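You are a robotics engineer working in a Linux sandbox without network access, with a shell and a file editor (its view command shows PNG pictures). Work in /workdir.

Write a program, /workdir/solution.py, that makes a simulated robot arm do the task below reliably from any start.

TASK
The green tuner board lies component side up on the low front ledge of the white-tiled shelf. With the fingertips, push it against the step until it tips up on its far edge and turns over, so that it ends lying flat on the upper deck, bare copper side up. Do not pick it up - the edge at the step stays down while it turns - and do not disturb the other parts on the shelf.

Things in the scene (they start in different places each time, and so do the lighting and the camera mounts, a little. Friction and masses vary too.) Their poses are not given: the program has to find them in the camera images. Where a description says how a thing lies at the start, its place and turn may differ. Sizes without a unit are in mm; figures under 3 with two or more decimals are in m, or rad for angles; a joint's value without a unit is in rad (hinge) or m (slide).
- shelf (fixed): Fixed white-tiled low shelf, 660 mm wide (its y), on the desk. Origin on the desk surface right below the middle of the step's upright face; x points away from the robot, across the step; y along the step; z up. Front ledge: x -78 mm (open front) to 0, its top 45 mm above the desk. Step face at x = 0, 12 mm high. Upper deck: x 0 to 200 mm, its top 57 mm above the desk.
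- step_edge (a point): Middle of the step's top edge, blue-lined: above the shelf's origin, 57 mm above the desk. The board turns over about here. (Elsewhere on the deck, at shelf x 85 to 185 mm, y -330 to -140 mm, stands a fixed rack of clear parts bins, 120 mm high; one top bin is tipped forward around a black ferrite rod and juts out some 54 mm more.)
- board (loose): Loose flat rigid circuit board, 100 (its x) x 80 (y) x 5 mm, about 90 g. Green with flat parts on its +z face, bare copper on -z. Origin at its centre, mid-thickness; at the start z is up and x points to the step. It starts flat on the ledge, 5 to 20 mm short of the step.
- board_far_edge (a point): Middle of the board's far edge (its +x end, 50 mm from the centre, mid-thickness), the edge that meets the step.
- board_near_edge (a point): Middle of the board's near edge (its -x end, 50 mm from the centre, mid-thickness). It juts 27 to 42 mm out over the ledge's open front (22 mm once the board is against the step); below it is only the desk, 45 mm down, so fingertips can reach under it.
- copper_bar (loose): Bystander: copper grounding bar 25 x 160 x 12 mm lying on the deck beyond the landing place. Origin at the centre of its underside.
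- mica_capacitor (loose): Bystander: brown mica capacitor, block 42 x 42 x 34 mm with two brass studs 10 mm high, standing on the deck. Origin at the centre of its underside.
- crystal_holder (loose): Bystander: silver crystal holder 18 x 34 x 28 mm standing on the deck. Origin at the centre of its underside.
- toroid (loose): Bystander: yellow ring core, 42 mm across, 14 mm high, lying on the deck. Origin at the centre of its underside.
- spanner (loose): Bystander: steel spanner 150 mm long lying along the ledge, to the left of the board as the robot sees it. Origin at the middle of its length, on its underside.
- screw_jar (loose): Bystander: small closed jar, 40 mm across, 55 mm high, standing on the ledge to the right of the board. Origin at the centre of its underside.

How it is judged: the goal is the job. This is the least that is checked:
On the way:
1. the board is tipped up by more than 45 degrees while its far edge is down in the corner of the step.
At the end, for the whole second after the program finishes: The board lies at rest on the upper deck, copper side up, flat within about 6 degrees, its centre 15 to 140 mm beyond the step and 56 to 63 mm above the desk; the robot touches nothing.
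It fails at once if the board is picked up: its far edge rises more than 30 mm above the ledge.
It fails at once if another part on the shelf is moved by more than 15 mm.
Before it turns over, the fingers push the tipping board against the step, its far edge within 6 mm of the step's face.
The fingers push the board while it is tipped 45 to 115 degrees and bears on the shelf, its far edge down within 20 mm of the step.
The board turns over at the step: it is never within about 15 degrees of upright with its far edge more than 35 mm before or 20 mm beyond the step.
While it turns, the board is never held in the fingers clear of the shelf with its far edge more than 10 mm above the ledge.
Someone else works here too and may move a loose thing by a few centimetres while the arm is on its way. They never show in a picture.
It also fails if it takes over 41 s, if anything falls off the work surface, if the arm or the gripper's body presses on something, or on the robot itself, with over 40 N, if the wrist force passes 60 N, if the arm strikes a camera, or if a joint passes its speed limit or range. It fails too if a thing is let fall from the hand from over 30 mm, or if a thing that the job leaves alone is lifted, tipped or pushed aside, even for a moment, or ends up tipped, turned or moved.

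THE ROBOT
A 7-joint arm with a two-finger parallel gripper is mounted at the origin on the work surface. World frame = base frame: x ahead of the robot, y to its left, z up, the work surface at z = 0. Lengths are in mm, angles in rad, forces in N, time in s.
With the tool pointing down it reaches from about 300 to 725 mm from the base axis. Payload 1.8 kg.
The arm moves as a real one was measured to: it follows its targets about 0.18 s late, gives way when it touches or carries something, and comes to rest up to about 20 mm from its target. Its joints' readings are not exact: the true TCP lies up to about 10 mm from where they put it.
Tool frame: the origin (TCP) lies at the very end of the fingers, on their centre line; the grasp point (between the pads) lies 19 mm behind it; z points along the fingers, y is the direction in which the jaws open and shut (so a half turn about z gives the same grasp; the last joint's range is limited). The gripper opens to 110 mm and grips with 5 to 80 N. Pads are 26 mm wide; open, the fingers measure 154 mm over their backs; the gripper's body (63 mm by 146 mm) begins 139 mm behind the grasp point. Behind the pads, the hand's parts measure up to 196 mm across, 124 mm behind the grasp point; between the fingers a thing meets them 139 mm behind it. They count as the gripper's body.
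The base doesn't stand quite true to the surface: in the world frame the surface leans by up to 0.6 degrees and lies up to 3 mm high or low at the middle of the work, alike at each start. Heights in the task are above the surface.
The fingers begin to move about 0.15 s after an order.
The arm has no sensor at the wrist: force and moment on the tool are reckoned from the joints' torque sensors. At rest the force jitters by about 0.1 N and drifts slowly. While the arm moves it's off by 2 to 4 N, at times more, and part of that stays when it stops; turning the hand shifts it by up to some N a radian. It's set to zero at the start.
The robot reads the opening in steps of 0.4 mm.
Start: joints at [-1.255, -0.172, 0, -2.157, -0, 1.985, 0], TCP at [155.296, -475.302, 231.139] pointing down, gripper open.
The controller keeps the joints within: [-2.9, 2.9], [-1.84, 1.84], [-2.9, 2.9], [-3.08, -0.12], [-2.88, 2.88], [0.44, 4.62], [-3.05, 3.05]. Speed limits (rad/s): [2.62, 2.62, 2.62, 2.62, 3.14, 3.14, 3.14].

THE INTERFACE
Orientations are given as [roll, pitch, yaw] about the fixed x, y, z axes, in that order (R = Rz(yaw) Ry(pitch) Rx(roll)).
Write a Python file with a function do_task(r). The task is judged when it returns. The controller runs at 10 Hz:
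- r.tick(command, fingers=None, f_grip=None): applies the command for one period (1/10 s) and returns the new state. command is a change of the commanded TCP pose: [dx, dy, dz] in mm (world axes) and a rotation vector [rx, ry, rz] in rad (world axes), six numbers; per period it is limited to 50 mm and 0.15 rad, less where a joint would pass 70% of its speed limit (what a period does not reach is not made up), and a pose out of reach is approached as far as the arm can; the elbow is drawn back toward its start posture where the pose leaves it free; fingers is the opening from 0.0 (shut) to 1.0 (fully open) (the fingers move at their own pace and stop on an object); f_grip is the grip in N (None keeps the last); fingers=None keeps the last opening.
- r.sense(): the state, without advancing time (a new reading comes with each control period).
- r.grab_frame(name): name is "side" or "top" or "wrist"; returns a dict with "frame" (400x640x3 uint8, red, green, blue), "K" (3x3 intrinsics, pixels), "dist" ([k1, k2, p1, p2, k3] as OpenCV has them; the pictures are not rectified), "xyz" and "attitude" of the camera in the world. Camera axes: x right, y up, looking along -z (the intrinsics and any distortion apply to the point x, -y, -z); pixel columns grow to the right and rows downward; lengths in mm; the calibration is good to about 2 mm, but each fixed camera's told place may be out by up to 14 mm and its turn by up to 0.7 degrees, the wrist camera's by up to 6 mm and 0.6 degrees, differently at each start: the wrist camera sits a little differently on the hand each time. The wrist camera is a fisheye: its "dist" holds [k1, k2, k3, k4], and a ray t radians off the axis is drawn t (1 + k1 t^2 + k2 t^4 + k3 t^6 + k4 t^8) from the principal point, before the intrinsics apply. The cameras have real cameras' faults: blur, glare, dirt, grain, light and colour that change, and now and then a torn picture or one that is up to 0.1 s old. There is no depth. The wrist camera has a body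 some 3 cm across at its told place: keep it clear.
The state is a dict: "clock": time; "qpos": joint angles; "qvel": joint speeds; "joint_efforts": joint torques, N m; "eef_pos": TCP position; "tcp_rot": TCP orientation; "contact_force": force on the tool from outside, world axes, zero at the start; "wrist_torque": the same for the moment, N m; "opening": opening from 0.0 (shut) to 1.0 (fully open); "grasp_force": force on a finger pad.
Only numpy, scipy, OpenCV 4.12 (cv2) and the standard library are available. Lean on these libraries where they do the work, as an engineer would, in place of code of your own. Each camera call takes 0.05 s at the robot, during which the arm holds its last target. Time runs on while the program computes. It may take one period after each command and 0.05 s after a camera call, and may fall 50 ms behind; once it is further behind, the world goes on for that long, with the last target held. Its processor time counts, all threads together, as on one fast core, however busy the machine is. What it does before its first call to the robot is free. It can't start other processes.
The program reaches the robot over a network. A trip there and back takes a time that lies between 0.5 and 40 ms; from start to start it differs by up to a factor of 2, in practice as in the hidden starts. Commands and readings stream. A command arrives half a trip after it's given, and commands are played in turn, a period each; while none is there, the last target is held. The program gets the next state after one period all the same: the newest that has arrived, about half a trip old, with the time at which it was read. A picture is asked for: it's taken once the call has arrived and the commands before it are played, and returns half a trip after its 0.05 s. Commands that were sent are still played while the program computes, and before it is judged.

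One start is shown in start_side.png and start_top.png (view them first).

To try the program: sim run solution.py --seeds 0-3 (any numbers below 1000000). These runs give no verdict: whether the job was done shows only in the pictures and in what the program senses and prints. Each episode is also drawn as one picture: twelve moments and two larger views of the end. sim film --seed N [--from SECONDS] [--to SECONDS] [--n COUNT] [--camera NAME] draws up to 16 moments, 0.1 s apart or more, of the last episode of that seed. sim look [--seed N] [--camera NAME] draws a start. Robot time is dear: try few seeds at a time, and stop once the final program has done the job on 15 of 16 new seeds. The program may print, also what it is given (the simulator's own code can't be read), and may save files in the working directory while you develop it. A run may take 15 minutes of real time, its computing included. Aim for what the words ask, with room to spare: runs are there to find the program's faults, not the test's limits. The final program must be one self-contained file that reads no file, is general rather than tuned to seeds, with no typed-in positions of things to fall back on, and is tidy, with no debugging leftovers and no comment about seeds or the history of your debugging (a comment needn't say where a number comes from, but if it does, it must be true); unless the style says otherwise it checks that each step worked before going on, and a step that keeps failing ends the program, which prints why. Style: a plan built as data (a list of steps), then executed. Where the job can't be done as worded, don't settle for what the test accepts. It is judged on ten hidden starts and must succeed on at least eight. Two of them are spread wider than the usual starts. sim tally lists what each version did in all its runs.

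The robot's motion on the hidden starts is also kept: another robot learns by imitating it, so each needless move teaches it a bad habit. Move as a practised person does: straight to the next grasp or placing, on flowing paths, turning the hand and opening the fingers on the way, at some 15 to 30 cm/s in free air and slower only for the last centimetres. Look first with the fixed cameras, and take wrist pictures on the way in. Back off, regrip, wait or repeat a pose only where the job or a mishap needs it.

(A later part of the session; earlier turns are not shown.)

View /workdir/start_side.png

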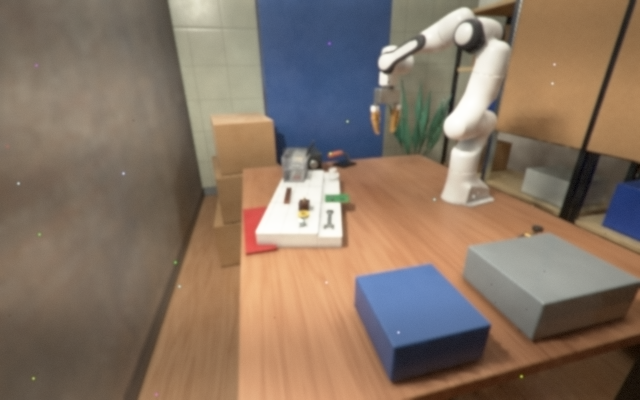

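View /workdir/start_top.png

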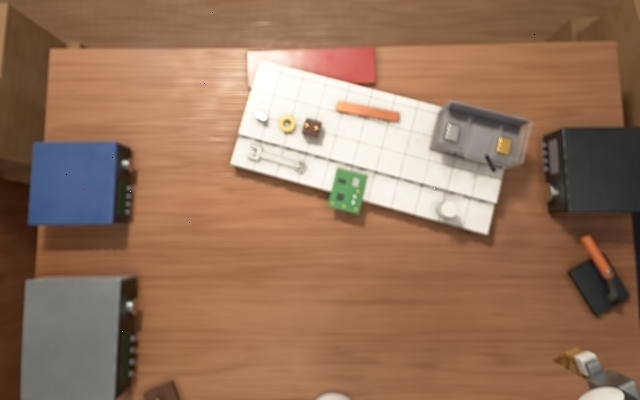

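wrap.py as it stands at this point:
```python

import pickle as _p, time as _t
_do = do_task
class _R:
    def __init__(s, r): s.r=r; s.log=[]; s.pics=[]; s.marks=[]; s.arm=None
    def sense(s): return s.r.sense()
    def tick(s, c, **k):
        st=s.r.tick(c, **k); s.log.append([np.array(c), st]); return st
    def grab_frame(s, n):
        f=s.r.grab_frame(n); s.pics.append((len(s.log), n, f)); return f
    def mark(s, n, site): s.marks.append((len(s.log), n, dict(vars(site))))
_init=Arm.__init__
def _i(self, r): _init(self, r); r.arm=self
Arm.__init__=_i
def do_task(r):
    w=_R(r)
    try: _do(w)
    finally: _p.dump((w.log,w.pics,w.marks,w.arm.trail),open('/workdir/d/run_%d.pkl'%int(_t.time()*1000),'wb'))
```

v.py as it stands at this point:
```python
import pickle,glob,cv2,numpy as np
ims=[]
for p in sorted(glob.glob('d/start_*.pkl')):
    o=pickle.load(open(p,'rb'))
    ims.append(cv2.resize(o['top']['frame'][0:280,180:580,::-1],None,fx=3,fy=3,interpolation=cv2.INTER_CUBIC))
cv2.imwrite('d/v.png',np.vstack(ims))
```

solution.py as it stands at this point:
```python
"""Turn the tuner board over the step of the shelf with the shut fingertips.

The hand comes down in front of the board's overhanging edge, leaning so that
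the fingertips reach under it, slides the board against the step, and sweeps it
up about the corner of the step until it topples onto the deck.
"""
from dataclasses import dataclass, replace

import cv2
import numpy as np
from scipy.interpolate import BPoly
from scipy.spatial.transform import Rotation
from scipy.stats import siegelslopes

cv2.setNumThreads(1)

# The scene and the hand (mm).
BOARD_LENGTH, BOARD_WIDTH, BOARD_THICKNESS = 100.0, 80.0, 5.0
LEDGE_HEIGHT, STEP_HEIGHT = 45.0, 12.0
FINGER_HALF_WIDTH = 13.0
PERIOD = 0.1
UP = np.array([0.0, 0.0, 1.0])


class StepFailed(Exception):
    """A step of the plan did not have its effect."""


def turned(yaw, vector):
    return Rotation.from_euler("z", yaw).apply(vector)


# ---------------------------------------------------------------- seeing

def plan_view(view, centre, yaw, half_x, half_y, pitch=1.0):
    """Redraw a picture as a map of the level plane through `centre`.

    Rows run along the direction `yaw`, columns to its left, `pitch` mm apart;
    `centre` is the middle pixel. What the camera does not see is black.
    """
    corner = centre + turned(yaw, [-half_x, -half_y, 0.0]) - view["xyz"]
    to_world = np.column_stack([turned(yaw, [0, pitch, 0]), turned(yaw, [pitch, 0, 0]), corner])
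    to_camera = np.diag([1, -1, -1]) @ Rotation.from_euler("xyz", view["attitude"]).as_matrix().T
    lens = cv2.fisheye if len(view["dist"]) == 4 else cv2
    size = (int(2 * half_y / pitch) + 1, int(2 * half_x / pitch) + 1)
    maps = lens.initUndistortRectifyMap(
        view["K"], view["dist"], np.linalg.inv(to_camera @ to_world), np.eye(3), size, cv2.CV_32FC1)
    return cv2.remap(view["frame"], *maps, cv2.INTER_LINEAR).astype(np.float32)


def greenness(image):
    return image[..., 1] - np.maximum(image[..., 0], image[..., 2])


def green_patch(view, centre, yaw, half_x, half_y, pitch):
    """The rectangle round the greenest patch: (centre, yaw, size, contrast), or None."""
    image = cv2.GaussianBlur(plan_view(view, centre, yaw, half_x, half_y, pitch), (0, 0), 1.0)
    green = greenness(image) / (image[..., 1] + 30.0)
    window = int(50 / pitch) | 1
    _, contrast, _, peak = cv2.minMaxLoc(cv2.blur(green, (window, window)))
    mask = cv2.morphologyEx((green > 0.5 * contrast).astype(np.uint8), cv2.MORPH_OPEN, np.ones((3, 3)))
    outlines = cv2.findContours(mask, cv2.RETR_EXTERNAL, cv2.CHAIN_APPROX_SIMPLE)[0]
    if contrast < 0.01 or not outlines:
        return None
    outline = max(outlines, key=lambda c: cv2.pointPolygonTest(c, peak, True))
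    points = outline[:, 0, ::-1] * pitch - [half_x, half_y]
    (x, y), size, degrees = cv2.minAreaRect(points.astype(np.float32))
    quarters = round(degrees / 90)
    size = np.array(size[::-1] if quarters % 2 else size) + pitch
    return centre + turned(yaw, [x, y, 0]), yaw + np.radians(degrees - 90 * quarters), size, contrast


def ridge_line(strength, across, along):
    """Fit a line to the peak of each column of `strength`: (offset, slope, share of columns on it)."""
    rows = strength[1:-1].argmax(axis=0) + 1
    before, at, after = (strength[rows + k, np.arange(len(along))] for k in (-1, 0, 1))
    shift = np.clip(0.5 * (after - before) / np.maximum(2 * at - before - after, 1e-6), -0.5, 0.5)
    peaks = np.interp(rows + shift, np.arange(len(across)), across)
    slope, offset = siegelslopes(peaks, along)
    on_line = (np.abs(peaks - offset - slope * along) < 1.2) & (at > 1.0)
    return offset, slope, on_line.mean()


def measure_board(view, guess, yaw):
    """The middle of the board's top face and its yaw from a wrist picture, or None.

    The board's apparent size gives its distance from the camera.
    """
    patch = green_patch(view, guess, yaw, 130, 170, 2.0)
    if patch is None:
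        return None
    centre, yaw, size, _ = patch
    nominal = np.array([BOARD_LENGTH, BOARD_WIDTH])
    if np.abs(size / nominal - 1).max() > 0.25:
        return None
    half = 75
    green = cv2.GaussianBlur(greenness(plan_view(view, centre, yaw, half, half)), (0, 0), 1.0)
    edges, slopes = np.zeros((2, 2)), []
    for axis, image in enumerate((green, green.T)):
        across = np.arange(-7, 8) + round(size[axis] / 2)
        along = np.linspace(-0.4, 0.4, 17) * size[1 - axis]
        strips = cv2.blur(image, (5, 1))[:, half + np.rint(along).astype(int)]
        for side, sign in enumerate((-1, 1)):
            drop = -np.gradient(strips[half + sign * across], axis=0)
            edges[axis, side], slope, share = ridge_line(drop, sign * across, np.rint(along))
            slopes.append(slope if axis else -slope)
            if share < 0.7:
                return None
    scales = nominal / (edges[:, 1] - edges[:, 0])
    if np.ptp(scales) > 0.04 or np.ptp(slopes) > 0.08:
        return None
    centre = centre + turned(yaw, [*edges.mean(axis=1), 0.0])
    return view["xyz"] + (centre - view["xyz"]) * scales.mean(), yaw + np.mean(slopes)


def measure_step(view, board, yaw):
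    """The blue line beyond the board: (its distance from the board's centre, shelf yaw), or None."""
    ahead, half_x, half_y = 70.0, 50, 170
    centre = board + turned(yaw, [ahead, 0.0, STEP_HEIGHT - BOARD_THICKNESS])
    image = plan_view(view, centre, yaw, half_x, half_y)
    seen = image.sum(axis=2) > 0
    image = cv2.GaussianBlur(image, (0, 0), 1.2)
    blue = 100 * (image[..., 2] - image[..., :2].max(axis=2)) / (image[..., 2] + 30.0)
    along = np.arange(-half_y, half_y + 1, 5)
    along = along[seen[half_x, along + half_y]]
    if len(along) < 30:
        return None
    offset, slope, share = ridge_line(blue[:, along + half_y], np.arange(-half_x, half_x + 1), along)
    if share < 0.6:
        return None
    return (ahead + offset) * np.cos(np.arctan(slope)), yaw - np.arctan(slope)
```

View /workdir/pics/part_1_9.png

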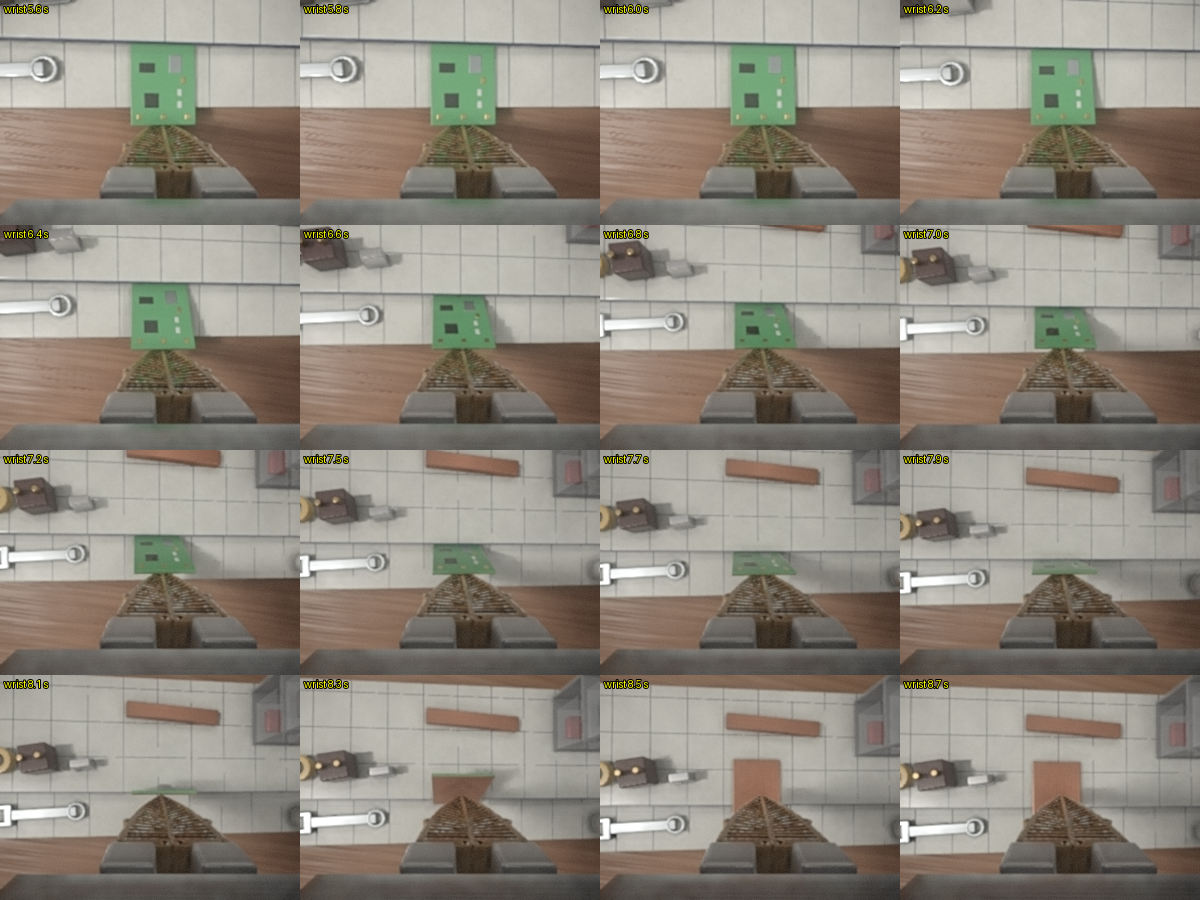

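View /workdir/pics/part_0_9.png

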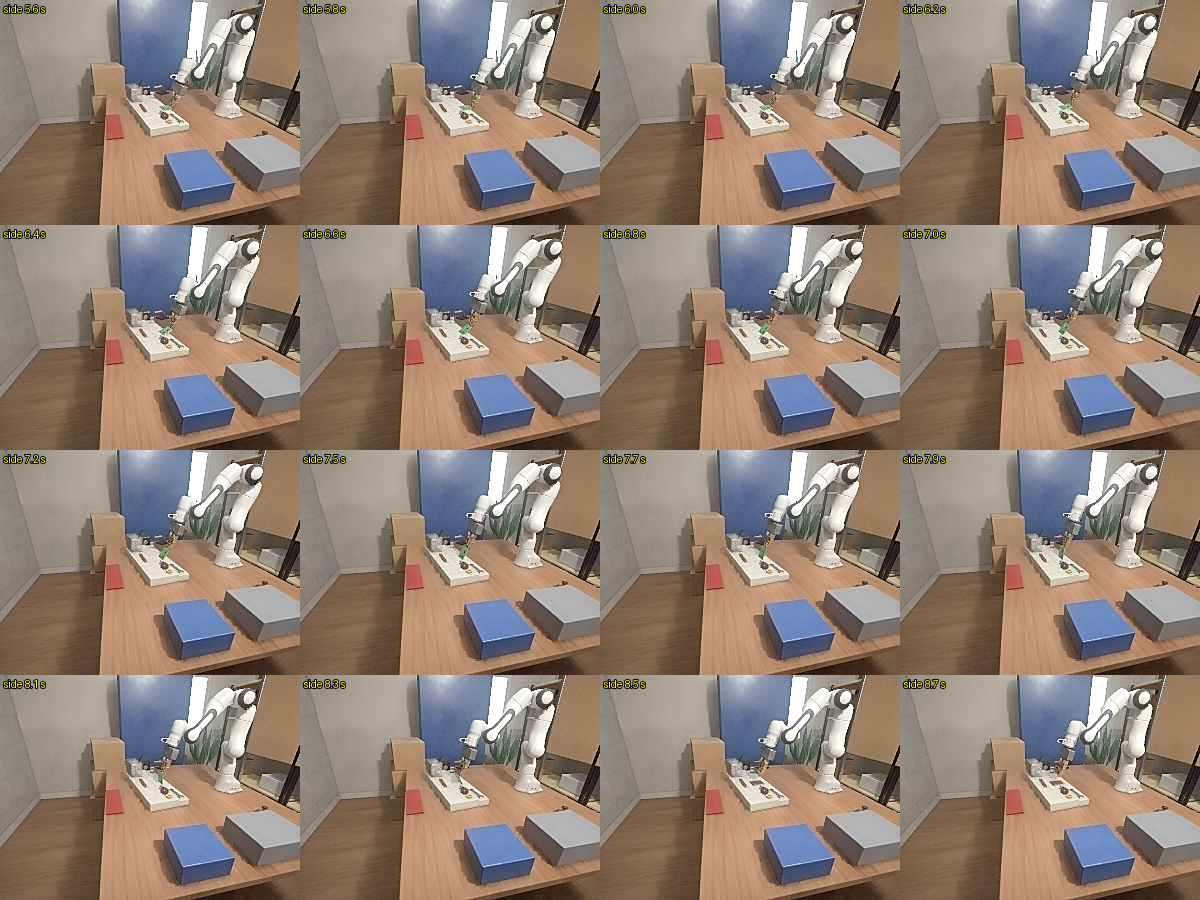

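```bash
cd /workdir; cat > solution.py <<'E'
"""Turn the tuner board over the step of the shelf with the shut fingertips.

The hand comes down in front of the board's overhanging edge, leaning so that
the fingertips reach under it, slides the board against the step, and sweeps it
up about the corner of the step until it topples onto the deck.

Lengths are in mm, angles in rad, times in s, forces in N.
"""
from dataclasses import astuple, dataclass
from typing import Callable

import cv2
import numpy as np
from scipy.interpolate import BPoly
from scipy.spatial.transform import Rotation
from scipy.stats import siegelslopes

cv2.setNumThreads(1)

# The scene.
BOARD_LENGTH, BOARD_WIDTH, BOARD_THICKNESS = 100.0, 80.0, 5.0
LEDGE_HEIGHT, STEP_HEIGHT = 45.0, 12.0
START_GAP = 12.5            # board to step, middle of the stated range
UP = np.array([0.0, 0.0, 1.0])

# The robot.
PERIOD = 0.1
LAG = 0.25                  # from sending a target to reading the arm there
FINGER_HALF_WIDTH = 13.0
REACH_MIN, REACH_MAX = 300.0, 725.0
FORCE_LIMIT = 20.0

# The motion. Places are those of the "tip", the front corner of the shut fingers.
LEAN = np.radians(15)       # of the hand from upright
HOVER = 20.0                # above the ledge, where the approach hands over to the push
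CLEARANCE = 12.0            # before the board's near edge on the way down
DEPTH = 22.0                # below the board while pushing
PRESS = 12.0                # the target's lead into the board; the arm's give makes it a few N
END_ANGLE, END_RADIUS = np.radians(108), 66.0   # of the sweep, about the corner of the step
FREE_SPEED, NEAR_SPEED, PUSH_SPEED, TURN_SPEED = 260.0, 70.0, 50.0, 85.0
SPEED_UP, SLOW_DOWN = 500.0, 250.0

ATTEMPTS = 3


class StepFailed(Exception):
    """A step of the plan did not have its effect."""


def turned(yaw, vector):
    return Rotation.from_euler("z", yaw).apply(vector)


def bezier(*points):
    return BPoly(np.array(points)[:, None, :], [0.0, 1.0])


def smoothstep(u):
    u = np.clip(u, 0.0, 1.0)
    return u * u * (3 - 2 * u)


@dataclass
class Site:
    """Where the work is done. Its x runs across the step, its z up from the ledge."""
    corner: np.ndarray      # foot of the step, straight ahead of the middle of the board's near edge
    yaw: float              # of the shelf
    gap: float              # from the board's far edge to the step

    @classmethod
    def of(cls, board, board_yaw, gap, shelf_yaw):
        near_edge = board + turned(board_yaw, [-BOARD_LENGTH / 2, 0.0, -BOARD_THICKNESS])
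        return cls(near_edge + turned(shelf_yaw, [BOARD_LENGTH + gap, 0.0, 0.0]), shelf_yaw, gap)

    @classmethod
    def median(cls, sites):
        return cls(*(np.median(values, axis=0) for values in zip(*map(astuple, sites))))

    def toward(self, other, share):
        return Site(*(a + share * (b - a) for a, b in zip(astuple(self), astuple(other))))

    def point(self, x, z):
        return self.corner + np.multiply.outer(x, self.ahead) + np.multiply.outer(z, UP)

    def local(self, point):
        return turned(-self.yaw, point - self.corner)

    @property
    def ahead(self):
        return turned(self.yaw, [1.0, 0.0, 0.0])

    @property
    def near_x(self):
        return -BOARD_LENGTH - self.gap

    @property
    def board(self):
        return self.point(self.near_x + BOARD_LENGTH / 2, BOARD_THICKNESS)

    @property
    def hover(self):
        return self.point(self.near_x - CLEARANCE, HOVER)


# ---------------------------------------------------------------- seeing

def plan_view(view, centre, yaw, half_x, half_y, pitch=1.0):
    """Redraw a picture as a map of the level plane through `centre`.

    The row number grows in the direction `yaw`, the column number to its left,
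    `pitch` mm a pixel; `centre` is in the middle. What the camera does not see is black.
    """
    corner = centre + turned(yaw, [-half_x, -half_y, 0.0]) - view["xyz"]
    to_world = np.column_stack([turned(yaw, [0, pitch, 0]), turned(yaw, [pitch, 0, 0]), corner])
    to_camera = np.diag([1, -1, -1]) @ Rotation.from_euler("xyz", view["attitude"]).as_matrix().T
    lens = cv2.fisheye if len(view["dist"]) == 4 else cv2
    size = (int(2 * half_y / pitch) + 1, int(2 * half_x / pitch) + 1)
    maps = lens.initUndistortRectifyMap(
        view["K"], view["dist"], np.linalg.inv(to_camera @ to_world), np.eye(3), size, cv2.CV_32FC1)
    return cv2.remap(view["frame"], *maps, cv2.INTER_LINEAR).astype(np.float32)


def excess(image, channel):
    """How far one colour channel stands above the other two."""
    return image[..., channel] - np.maximum(image[..., channel - 1], image[..., channel - 2])


def tint(image, channel):
    """The same as a share of the channel's value, which shadows change little."""
    image = cv2.GaussianBlur(image, (0, 0), 1.2)
    return excess(image, channel) / (image[..., channel] + 30.0)


def green_patch(view, centre, yaw, half_x, half_y, pitch):
    """(centre, yaw, size) of the greenest patch in a plan view; None unless it is about board-sized."""
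    green = tint(plan_view(view, centre, yaw, half_x, half_y, pitch), 1)
    window = int(BOARD_LENGTH / 2 / pitch) | 1
    _, contrast, _, peak = cv2.minMaxLoc(cv2.blur(green, (window, window)))
    mask = cv2.morphologyEx((green > 0.5 * contrast).astype(np.uint8), cv2.MORPH_OPEN, np.ones((3, 3)))
    outlines = cv2.findContours(mask, cv2.RETR_EXTERNAL, cv2.CHAIN_APPROX_SIMPLE)[0]
    if contrast < 0.03 or not outlines:
        return None
    outline = max(outlines, key=lambda c: cv2.pointPolygonTest(c, peak, True))
    points = outline[:, 0, ::-1] * pitch - [half_x, half_y]
    (x, y), size, degrees = cv2.minAreaRect(points.astype(np.float32))
    quarters = round(degrees / 90)
    size = np.array(size[::-1] if quarters % 2 else size) + pitch
    if np.abs(size / [BOARD_LENGTH, BOARD_WIDTH] - 1).max() > 0.3:
        return None
    return centre + turned(yaw, [x, y, 0]), yaw + np.radians(degrees - 90 * quarters), size


def ridge_line(strength, across, along):
    """Fit a line to the peaks of the columns of `strength`: (offset, slope, share of columns on it)."""
    rows = strength[1:-1].argmax(axis=0) + 1
    before, at, after = (strength[rows + k, np.arange(len(along))] for k in (-1, 0, 1))
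    shift = np.clip(0.5 * (after - before) / np.maximum(2 * at - before - after, 1e-6), -0.5, 0.5)
    peaks = np.interp(rows + shift, np.arange(len(across)), across)
    slope, offset = siegelslopes(peaks, along)
    on_line = (np.abs(peaks - offset - slope * along) < 1.5) & (at > 0)
    return offset, slope, on_line.mean()


def measure_board(view, guess, yaw):
    """(middle of the top face, yaw) of the board from its four edges, or None.

    The board's apparent size gives its distance from the camera.
    """
    patch = green_patch(view, guess, yaw, 130, 170, 2.0)
    if patch is None:
        return None
    centre, yaw, size = patch
    half = 80
    green = cv2.GaussianBlur(excess(plan_view(view, centre, yaw, half, half), 1), (0, 0), 1.0)
    edges, slopes = np.zeros((2, 2)), []
    for axis, image in enumerate((green, green.T)):
        across = np.arange(-7, 8) + round(size[axis] / 2)
        along = np.rint(np.linspace(-0.4, 0.4, 17) * size[1 - axis]).astype(int)
        strips = cv2.blur(image, (5, 1))[:, half + along]
        for side, sign in enumerate((-1, 1)):
            drop = -np.gradient(strips[half + sign * across], axis=0)
            edges[axis, side], slope, share = ridge_line(drop, sign * across, along)
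            slopes.append(slope if axis else -slope)
            if share < 0.6:
                return None
    scales = [BOARD_LENGTH, BOARD_WIDTH] / (edges[:, 1] - edges[:, 0])
    if np.ptp(scales) > 0.05 or np.ptp(slopes) > 0.08:
        return None
    centre = centre + turned(yaw, [*edges.mean(axis=1), 0.0])
    return view["xyz"] + (centre - view["xyz"]) * scales.mean(), yaw + np.mean(slopes)


def measure_step(view, board, yaw):
    """(gap to the board, shelf yaw) from the blue line beyond the board, or None."""
    ahead, half_x, half_y = 70.0, 50, 170
    centre = board + turned(yaw, [ahead, 0.0, STEP_HEIGHT - BOARD_THICKNESS])
    image = plan_view(view, centre, yaw, half_x, half_y)
    seen = image.sum(axis=2) > 0
    along = np.arange(-half_y, half_y + 1, 5)
    along = along[seen[half_x - 20, along + half_y]]
    if len(along) < 30:
        return None
    blue = tint(image, 2)[:, along + half_y]
    offset, slope, share = ridge_line(blue - np.median(blue), np.arange(-half_x, half_x + 1), along)
    if share < 0.5:
        return None
    skew = np.arctan(slope)
    return (ahead + offset) * np.cos(skew) - BOARD_LENGTH / 2, yaw - skew


def measure_site(view, guess):
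    """The site as a wrist picture shows it, or None."""
    board = measure_board(view, guess.board, guess.yaw)
    step = board and measure_step(view, *board)
    return step and Site.of(*board, *step)


def measure_landing(view, site):
    """How far beyond the step the centre of a board lying copper side up is, or None."""
    first_x, half = 35, 80      # nearer the step the fingers hide the deck
    centre = site.point(first_x + half, STEP_HEIGHT + BOARD_THICKNESS)
    red = tint(plan_view(view, centre, site.yaw, half, half), 0)
    deck, middle = np.percentile(red[:30], 25), np.median(red[:20, half - 15:half + 15])
    if middle - deck < 0.04:
        return None
    _, labels, boxes, _ = cv2.connectedComponentsWithStats((red > (deck + middle) / 2).astype(np.uint8))
    label = labels[10, half]
    _, row, width, rows, _ = boxes[label]
    if not label or abs(width - BOARD_WIDTH) > 20:
        return None
    return first_x + row + rows - BOARD_LENGTH / 2


# ---------------------------------------------------------------- moving

def hand_rotation(tip, yaw, lean_share=1.0):
    """The hand leaning in the arm's plane, the front of its fingers square to the direction `yaw`.

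    It leans less close to the base, where the elbow would reach its limit.
    """
    radius = np.hypot(*tip[:2])
    lean = lean_share * np.clip((radius - 320.0) / 340.0, 0.0, LEAN)
    z = np.sin(lean) * np.array([tip[0], tip[1], 0.0]) / radius - np.cos(lean) * UP
    x = np.cross(turned(yaw, [0.0, -1.0, 0.0]), z)
    x /= np.linalg.norm(x)
    return Rotation.from_matrix(np.column_stack([x, np.cross(z, x), z]))


class Arm:
    """Leads the tip along paths, trimming out the arm's sag and friction."""

    def __init__(self, robot):
        self.robot = robot
        self.state = robot.sense()
        self.position, self.rotation = self.state["eef_pos"], self.attitude    # as commanded
        self.target = self.tip
        self.trail = [(self.state["clock"], *self.target)]
        self.trim = np.zeros(3)
        self.speed = 0.0

    @property
    def attitude(self):
        return Rotation.from_euler("xyz", self.state["tcp_rot"])

    @property
    def tip(self):
        return self.state["eef_pos"] + self.attitude.apply([FINGER_HALF_WIDTH, 0.0, 0.0])

    @property
    def force(self):
        return np.linalg.norm(self.state["contact_force"])

    def tick(self, target, rotation, press=None):
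        """One period toward `target`. Falling short by up to the vector `press` is meant, and not trimmed."""
        times, *axes = np.array(self.trail[-10:]).T
        error = np.array([np.interp(self.state["clock"] - LAG, times, a) for a in axes]) - self.tip
        if press is not None:
            error -= press * np.clip(error @ press / max(press @ press, 1e-6), 0.0, 1.0)
        self.trim = np.clip(self.trim + 0.2 * np.clip(error, -8.0, 8.0), -25.0, 25.0)
        position = target + self.trim - rotation.apply([FINGER_HALF_WIDTH, 0.0, 0.0])
        turn = (rotation * self.rotation.inv()).as_rotvec()
        force_before = self.force
        self.state = self.robot.tick(np.r_[position - self.position, turn], fingers=0.0, f_grip=20.0)
        self.target, self.position, self.rotation = target, position, rotation
        self.trail.append((self.state["clock"], *target))
        if self.force > max(FORCE_LIMIT, force_before + 1.0):
            raise StepFailed(f"the hand ran into something ({self.force:.0f} N)")

    def pace(self, path, u, cruise, final):
        """The parameter (0 to 1) of `path` one period on from `u`, braking from `cruise` to `final`."""
        grid = np.linspace(u, 1.0, 60)
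        lengths = np.r_[0.0, np.linalg.norm(np.diff(path(grid), axis=0), axis=1).cumsum()]
        self.speed = min(cruise, self.speed + SPEED_UP * PERIOD, np.sqrt(final**2 + 2 * SLOW_DOWN * lengths[-1]))
        return float(np.interp(self.speed * PERIOD, lengths, grid))

    def follow(self, path, yaw, cruise, final, press=lambda u: None):
        u = 0.0
        while u < 1.0:
            u = self.pace(path, u, cruise, final)
            self.tick(path(u), hand_rotation(path(u), yaw), press(u))

    def settle(self):
        """Keep the command until the tip has nearly stopped."""
        for _ in range(8):
            before = self.tip
            self.state = self.robot.tick(np.zeros(6))
            self.trail.append((self.state["clock"], *self.target))
            if np.linalg.norm(self.tip - before) < 1.5:
                break
        self.speed = 0.0


# ---------------------------------------------------------------- the steps

@dataclass
class Job:
    robot: object
    arm: Arm
    site: Site = None

    def look(self):
        return measure_site(self.robot.grab_frame("wrist"), self.site)


def locate(job):
    """Find the board roughly with a fixed camera, anywhere in the arm's reach."""
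    centre = np.array([(REACH_MIN + REACH_MAX) / 2, 0.0, LEDGE_HEIGHT + BOARD_THICKNESS])
    for camera in ("top", "side"):
        patch = green_patch(job.robot.grab_frame(camera), centre, 0.0, 250, 400, 2.5)
        if patch:
            board, yaw, _ = patch
            job.site = Site.of(board, yaw, START_GAP, yaw)
            return
    raise StepFailed("neither fixed camera shows the green board")


def approach(job):
    """Swoop to just before the board's near edge, steering by wrist pictures taken on the way."""
    arm, aim = job.arm, job.site
    start, start_yaw = arm.target, arm.rotation.as_euler("xyz")[2]
    lean_share = float(np.arccos(np.clip(-arm.rotation.as_matrix()[2, 2], -1, 1)) > 0.05)
    u, since_look, waited, fixes, confirmed = 0.0, 0, 0, [], False
    while waited < 15:
        aim = aim.toward(job.site, 0.4)
        way = aim.hover - start
        path = bezier(start, start + way * [0.5, 0.5, 0.0], aim.hover - 0.9 * way[2] * UP, aim.hover)
        u = arm.pace(path, u, FREE_SPEED, NEAR_SPEED)
        share = smoothstep(u / 0.8)
        arm.tick(path(u), hand_rotation(path(u), start_yaw + share * (aim.yaw - start_yaw), max(share, lean_share)))
        since_look += 1
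        if u == 1.0 or (since_look >= 3 and u < 0.96 and np.hypot(*(arm.tip - aim.hover)[:2]) < 170):
            since_look, fix = 0, job.look()
            if fix:
                fixes.append(fix)
                agreeing = [f for f in fixes[-3:] if np.hypot(*(f.board - fix.board)[:2]) < 8]
                job.site, confirmed = Site.median(agreeing), len(agreeing) >= 2
        if u == 1.0:
            off_x, off_y, _ = job.site.local(arm.tip) - job.site.local(job.site.hover)
            if confirmed and (fix or waited >= 2) and -12 < off_x < 6 and abs(off_y) < 12:
                return
            waited += 1
    raise StepFailed("the hand did not get before the board" if confirmed
                     else "the wrist camera did not make out the board and the step")


def seat_x(arm, site, z):
    """The tip's x at the height `z` when the fingers' sloping front holds the board against the step."""
    x, _, up = turned(-site.yaw, arm.attitude.apply([0.0, 0.0, 1.0]))
    return -BOARD_LENGTH + z * x / up


def push_to_step(job):
    """Dip the tip under the near edge and slide the board against the step."""
    arm, site = job.arm, job.site
    dip = site.point(site.near_x - CLEARANCE, -DEPTH)
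    under = site.point(site.near_x, -DEPTH)
    arm.follow(bezier(arm.target, dip, dip, under), site.yaw, NEAR_SPEED, PUSH_SPEED)
    x = seat_x(arm, site, -DEPTH) + PRESS
    for _ in range(3):
        arm.follow(bezier(arm.target, site.point(x, -DEPTH)), site.yaw, PUSH_SPEED, PUSH_SPEED / 2,
                   press=lambda u: PRESS * site.ahead)
        arm.settle()
        tip_x, _, tip_z = site.local(arm.tip)
        beyond = tip_x - seat_x(arm, site, tip_z)
        fix = job.look()
        if beyond > 10 or (fix and abs(fix.local(arm.tip)[1]) > BOARD_WIDTH / 4):
            raise StepFailed("the fingers missed the middle of the board's edge")
        gap = fix.gap if fix else -beyond
        if gap < 3.5:
            # The touch places the step better than the camera does.
            job.site = Site(site.corner + beyond * site.ahead, site.yaw, 0.0)
            return
        x += min(gap, 6.0)
    raise StepFailed(f"the board stays {gap:.0f} mm short of the step")


def turn_over(job):
    """Sweep the tip up about the corner on a closing spiral, which keeps the far edge in the corner."""
    arm, site = job.arm, job.site
    x, _, z = site.local(arm.target)
    first_angle, first_radius = np.arctan2(z, -x), np.hypot(x, z)

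    def spiral(u):
        angle = first_angle + u * (END_ANGLE - first_angle)
        radius = first_radius + u * (END_RADIUS - first_radius)
        return site.point(-radius * np.cos(angle), radius * np.sin(angle))

    def press(u):
        inward = site.corner - spiral(u)
        return PRESS * (1 - smoothstep(u / 0.7)) * inward / np.linalg.norm(inward)

    arm.follow(spiral, site.yaw, TURN_SPEED, TURN_SPEED / 4, press)
    arm.settle()
    for _ in range(4):
        beyond = measure_landing(job.robot.grab_frame("wrist"), site)
        if beyond is not None and 15 < beyond < 140:
            print(f"The board lies copper side up, its centre {beyond:.0f} mm beyond the step.")
            return
        arm.settle()
    raise StepFailed("the board is not seen lying copper side up on the deck")


def back_off(job):
    """After a mishap: draw back, then up, to where the wrist camera sees the whole board."""
    arm, site = job.arm, job.site
    x, _, z = site.local(arm.target)
    clear_x = min(x, site.near_x) - 25.0
    arm.follow(bezier(arm.target, site.point(clear_x, z), site.point(clear_x, 100.0)),
               site.yaw, FREE_SPEED / 2, PUSH_SPEED / 2)
    arm.settle()


@dataclass(frozen=True)
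class Step:
    """Each action checks its own effect; `recovery` is done before a failed step is tried again."""
    action: Callable
    recovery: tuple = ()


PLAN = [
    Step(locate),
    Step(approach, recovery=(back_off, locate)),
    Step(push_to_step, recovery=(back_off, approach)),
    Step(turn_over, recovery=(back_off, approach, push_to_step)),
]


def do_task(r):
    job = Job(r, Arm(r))
    failures = 0
    for step in PLAN:
        actions = (step.action,)
        while actions:
            try:
                for action in actions:
                    action(job)
                actions = ()
            except StepFailed as reason:
                failures += 1
                print(f"{action.__name__} failed: {reason}.")
                if failures == ATTEMPTS:
                    print(f"Giving up after {ATTEMPTS} failures.")
                    return
                actions = (*step.recovery, step.action)
E
cat > wrap.py <<'E'

import pickle as _p, time as _t
_do = do_task
class _R:
    def __init__(s, r): s.r=r; s.log=[]; s.pics=[]; s.marks=[]; s.arm=None
    def sense(s): return s.r.sense()
    def tick(s, c, **k):
        st=s.r.tick(c, **k); s.log.append([np.array(c), st]); return st
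    def grab_frame(s, n):
        f=s.r.grab_frame(n); s.pics.append((len(s.log), n, f)); return f
_init=Arm.__init__
def _i(self, r): _init(self, r); r.arm=self
Arm.__init__=_i
_look=Job.look
def _l(self):
    f=_look(self); print('%.2f tip'%self.arm.state['clock'], self.site.local(self.arm.tip).round(1), f and (f.board.round(1), round(float(f.yaw),3), round(float(f.gap),1))); return f
Job.look=_l
def _w(a):
    def g(job):
        if job.site: job.robot.marks.append((len(job.robot.log), a.__name__, dict(vars(job.site))))
        if a is approach: print('coarse', job.site.board.round(), round(job.site.yaw,2))
        a(job)
    g.__name__=a.__name__; return g
PLAN=[Step(_w(s.action), s.recovery) for s in PLAN]
def do_task(r):
    w=_R(r)
    try: _do(w)
    finally: _p.dump((w.log,w.pics,w.marks,w.arm.trail),open('/workdir/d/run_%d.pkl'%int(_t.time()*1000),'wb'))
E
cat > t2.py <<'E'
from solution import *
import pickle,glob
o=pickle.load(open(sorted(glob.glob('d/start_*.pkl'))[1],'rb'))
for s in range(2,32):
    v=dict(o['top'],frame=cv2.imread(f'looks/top_{s}.png')[...,::-1].copy())
    g=green_patch(v,np.array([512,0,50.]),0,250,400,2.5);print(s,g and (g[0].round(),round(g[1],2),g[2].round()))
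log,pics,marks,trail=pickle.load(open(sorted(glob.glob('d/run_*'))[0],'rb'))
m=marks[-1][2];site=Site(m['corner'],m['yaw'],10.)
for k,n,f in pics:
    if n=='wrist':print(k,measure_site(f,site),measure_landing(f,site))
E
python3 t2.py
for s in $(seq 2 41); do p=$(sim look --seed $s --camera wrist | awk '{print $2}'); mv $p looks/w_$s.png; done
python3 -c "
import cv2,numpy as np
ims=[cv2.resize(cv2.imread(f'looks/w_{s}.png'),(384,240),interpolation=cv2.INTER_AREA) for s in range(2,42)]
cv2.imwrite('d/v.png',np.vstack([np.hstack(ims[k:k+5]) for k in range(0,40,5)]))"
```

View /workdir/d/v.png

```text
2 (array([528., -20.,  50.]), np.float64(-0.32), array([97., 80.]))
3 (array([564., -39.,  50.]), np.float64(0.0), array([98., 80.]))
4 (array([566.,  52.,  50.]), np.float64(-0.32), array([100.,  77.]))
5 (array([514., 133.,  50.]), np.float64(-0.2), array([101.,  87.]))
6 (array([549.,  84.,  50.]), np.float64(-0.11), array([100.,  80.]))
7 (array([517.,   7.,  50.]), np.float64(-0.15), array([103.,  86.]))
8 (array([507.,  93.,  50.]), np.float64(0.09), array([101.,  80.]))
9 (array([470., -97.,  50.]), np.float64(0.24), array([98., 81.]))
10 (array([ 574., -108.,   50.]), np.float64(-0.19), array([98., 79.]))
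11 None
12 (array([522., 101.,  50.]), np.float64(-0.24), array([103.,  87.]))
13 (array([569., 131.,  50.]), np.float64(-0.21), array([101.,  84.]))
14 (array([541.,  13.,  50.]), np.float64(0.24), array([106.,  89.]))
15 (array([549.,  26.,  50.]), np.float64(-0.32), array([101.,  83.]))
16 (array([ 501., -201.,   50.]), np.float64(0.0), array([95., 80.]))
17 (array([ 556., -128.,   50.]), np.float64(-0.04), array([100.,  83.]))
18 (array([485., 104.,  50.]), np.float64(-0.27), array([100.,  78.]))
19 (array([530., 160.,  50.]), np.float64(-0.24), array([98., 82.]))
20 (array([517., -33.,  50.]), np.float64(0.06), array([101.,  85.]))
21 (array([529.,  25.,  50.]), np.float64(-0.32), array([100.,  82.]))
22 (array([ 522., -122.,   50.]), np.float64(0.17), array([106.,  87.]))
23 (array([496.,  75.,  50.]), np.float64(-0.32), array([98., 80.]))
24 (array([ 462., -118.,   50.]), np.float64(-0.1), array([100.,  81.]))
25 (array([ 557., -112.,   50.]), np.float64(0.0), array([97., 82.]))
26 (array([ 447., -190.,   50.]), np.float64(0.0), array([98., 82.]))
27 (array([575., -37.,  50.]), np.float64(-0.14), array([103.,  82.]))
28 (array([465.,  75.,  50.]), np.float64(-0.19), array([102.,  84.]))
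29 (array([507., -85.,  50.]), np.float64(-0.14), array([99., 80.]))
30 (array([450., 111.,  50.]), np.float64(0.0), array([98., 80.]))
31 (array([ 482., -194.,   50.]), np.float64(-0.1), array([98., 79.]))
15 Site(corner=array([ 528.57307164, -100.90437168,   49.79153878]), yaw=np.float64(0.1437086095698064), gap=np.float64(10.293172026646317)) None
18 Site(corner=array([529.57274988, -97.63013194,  53.26937437]), yaw=np.float64(0.1448894276605917), gap=np.float64(10.273175118230853)) None
21 Site(corner=array([529.6977991 , -94.45085993,  54.46362439]), yaw=np.float64(0.13902156627762743), gap=np.float64(10.30962773864696)) None
24 Site(corner=array([529.23609149, -92.74453808,  53.18532435]), yaw=np.float64(0.13759215009031495), gap=np.float64(10.069506575924478)) None
26 Site(corner=array([528.98589269, -92.23567352,  52.43677741]), yaw=np.float64(0.13777630417401987), gap=np.float64(9.899773007353332)) None
49 Site(corner=array([529.34666122, -95.52499714,  51.97264096]), yaw=np.float64(0.13783031132542764), gap=np.float64(-1.7040113828405055)) None
84 None 30.0
```

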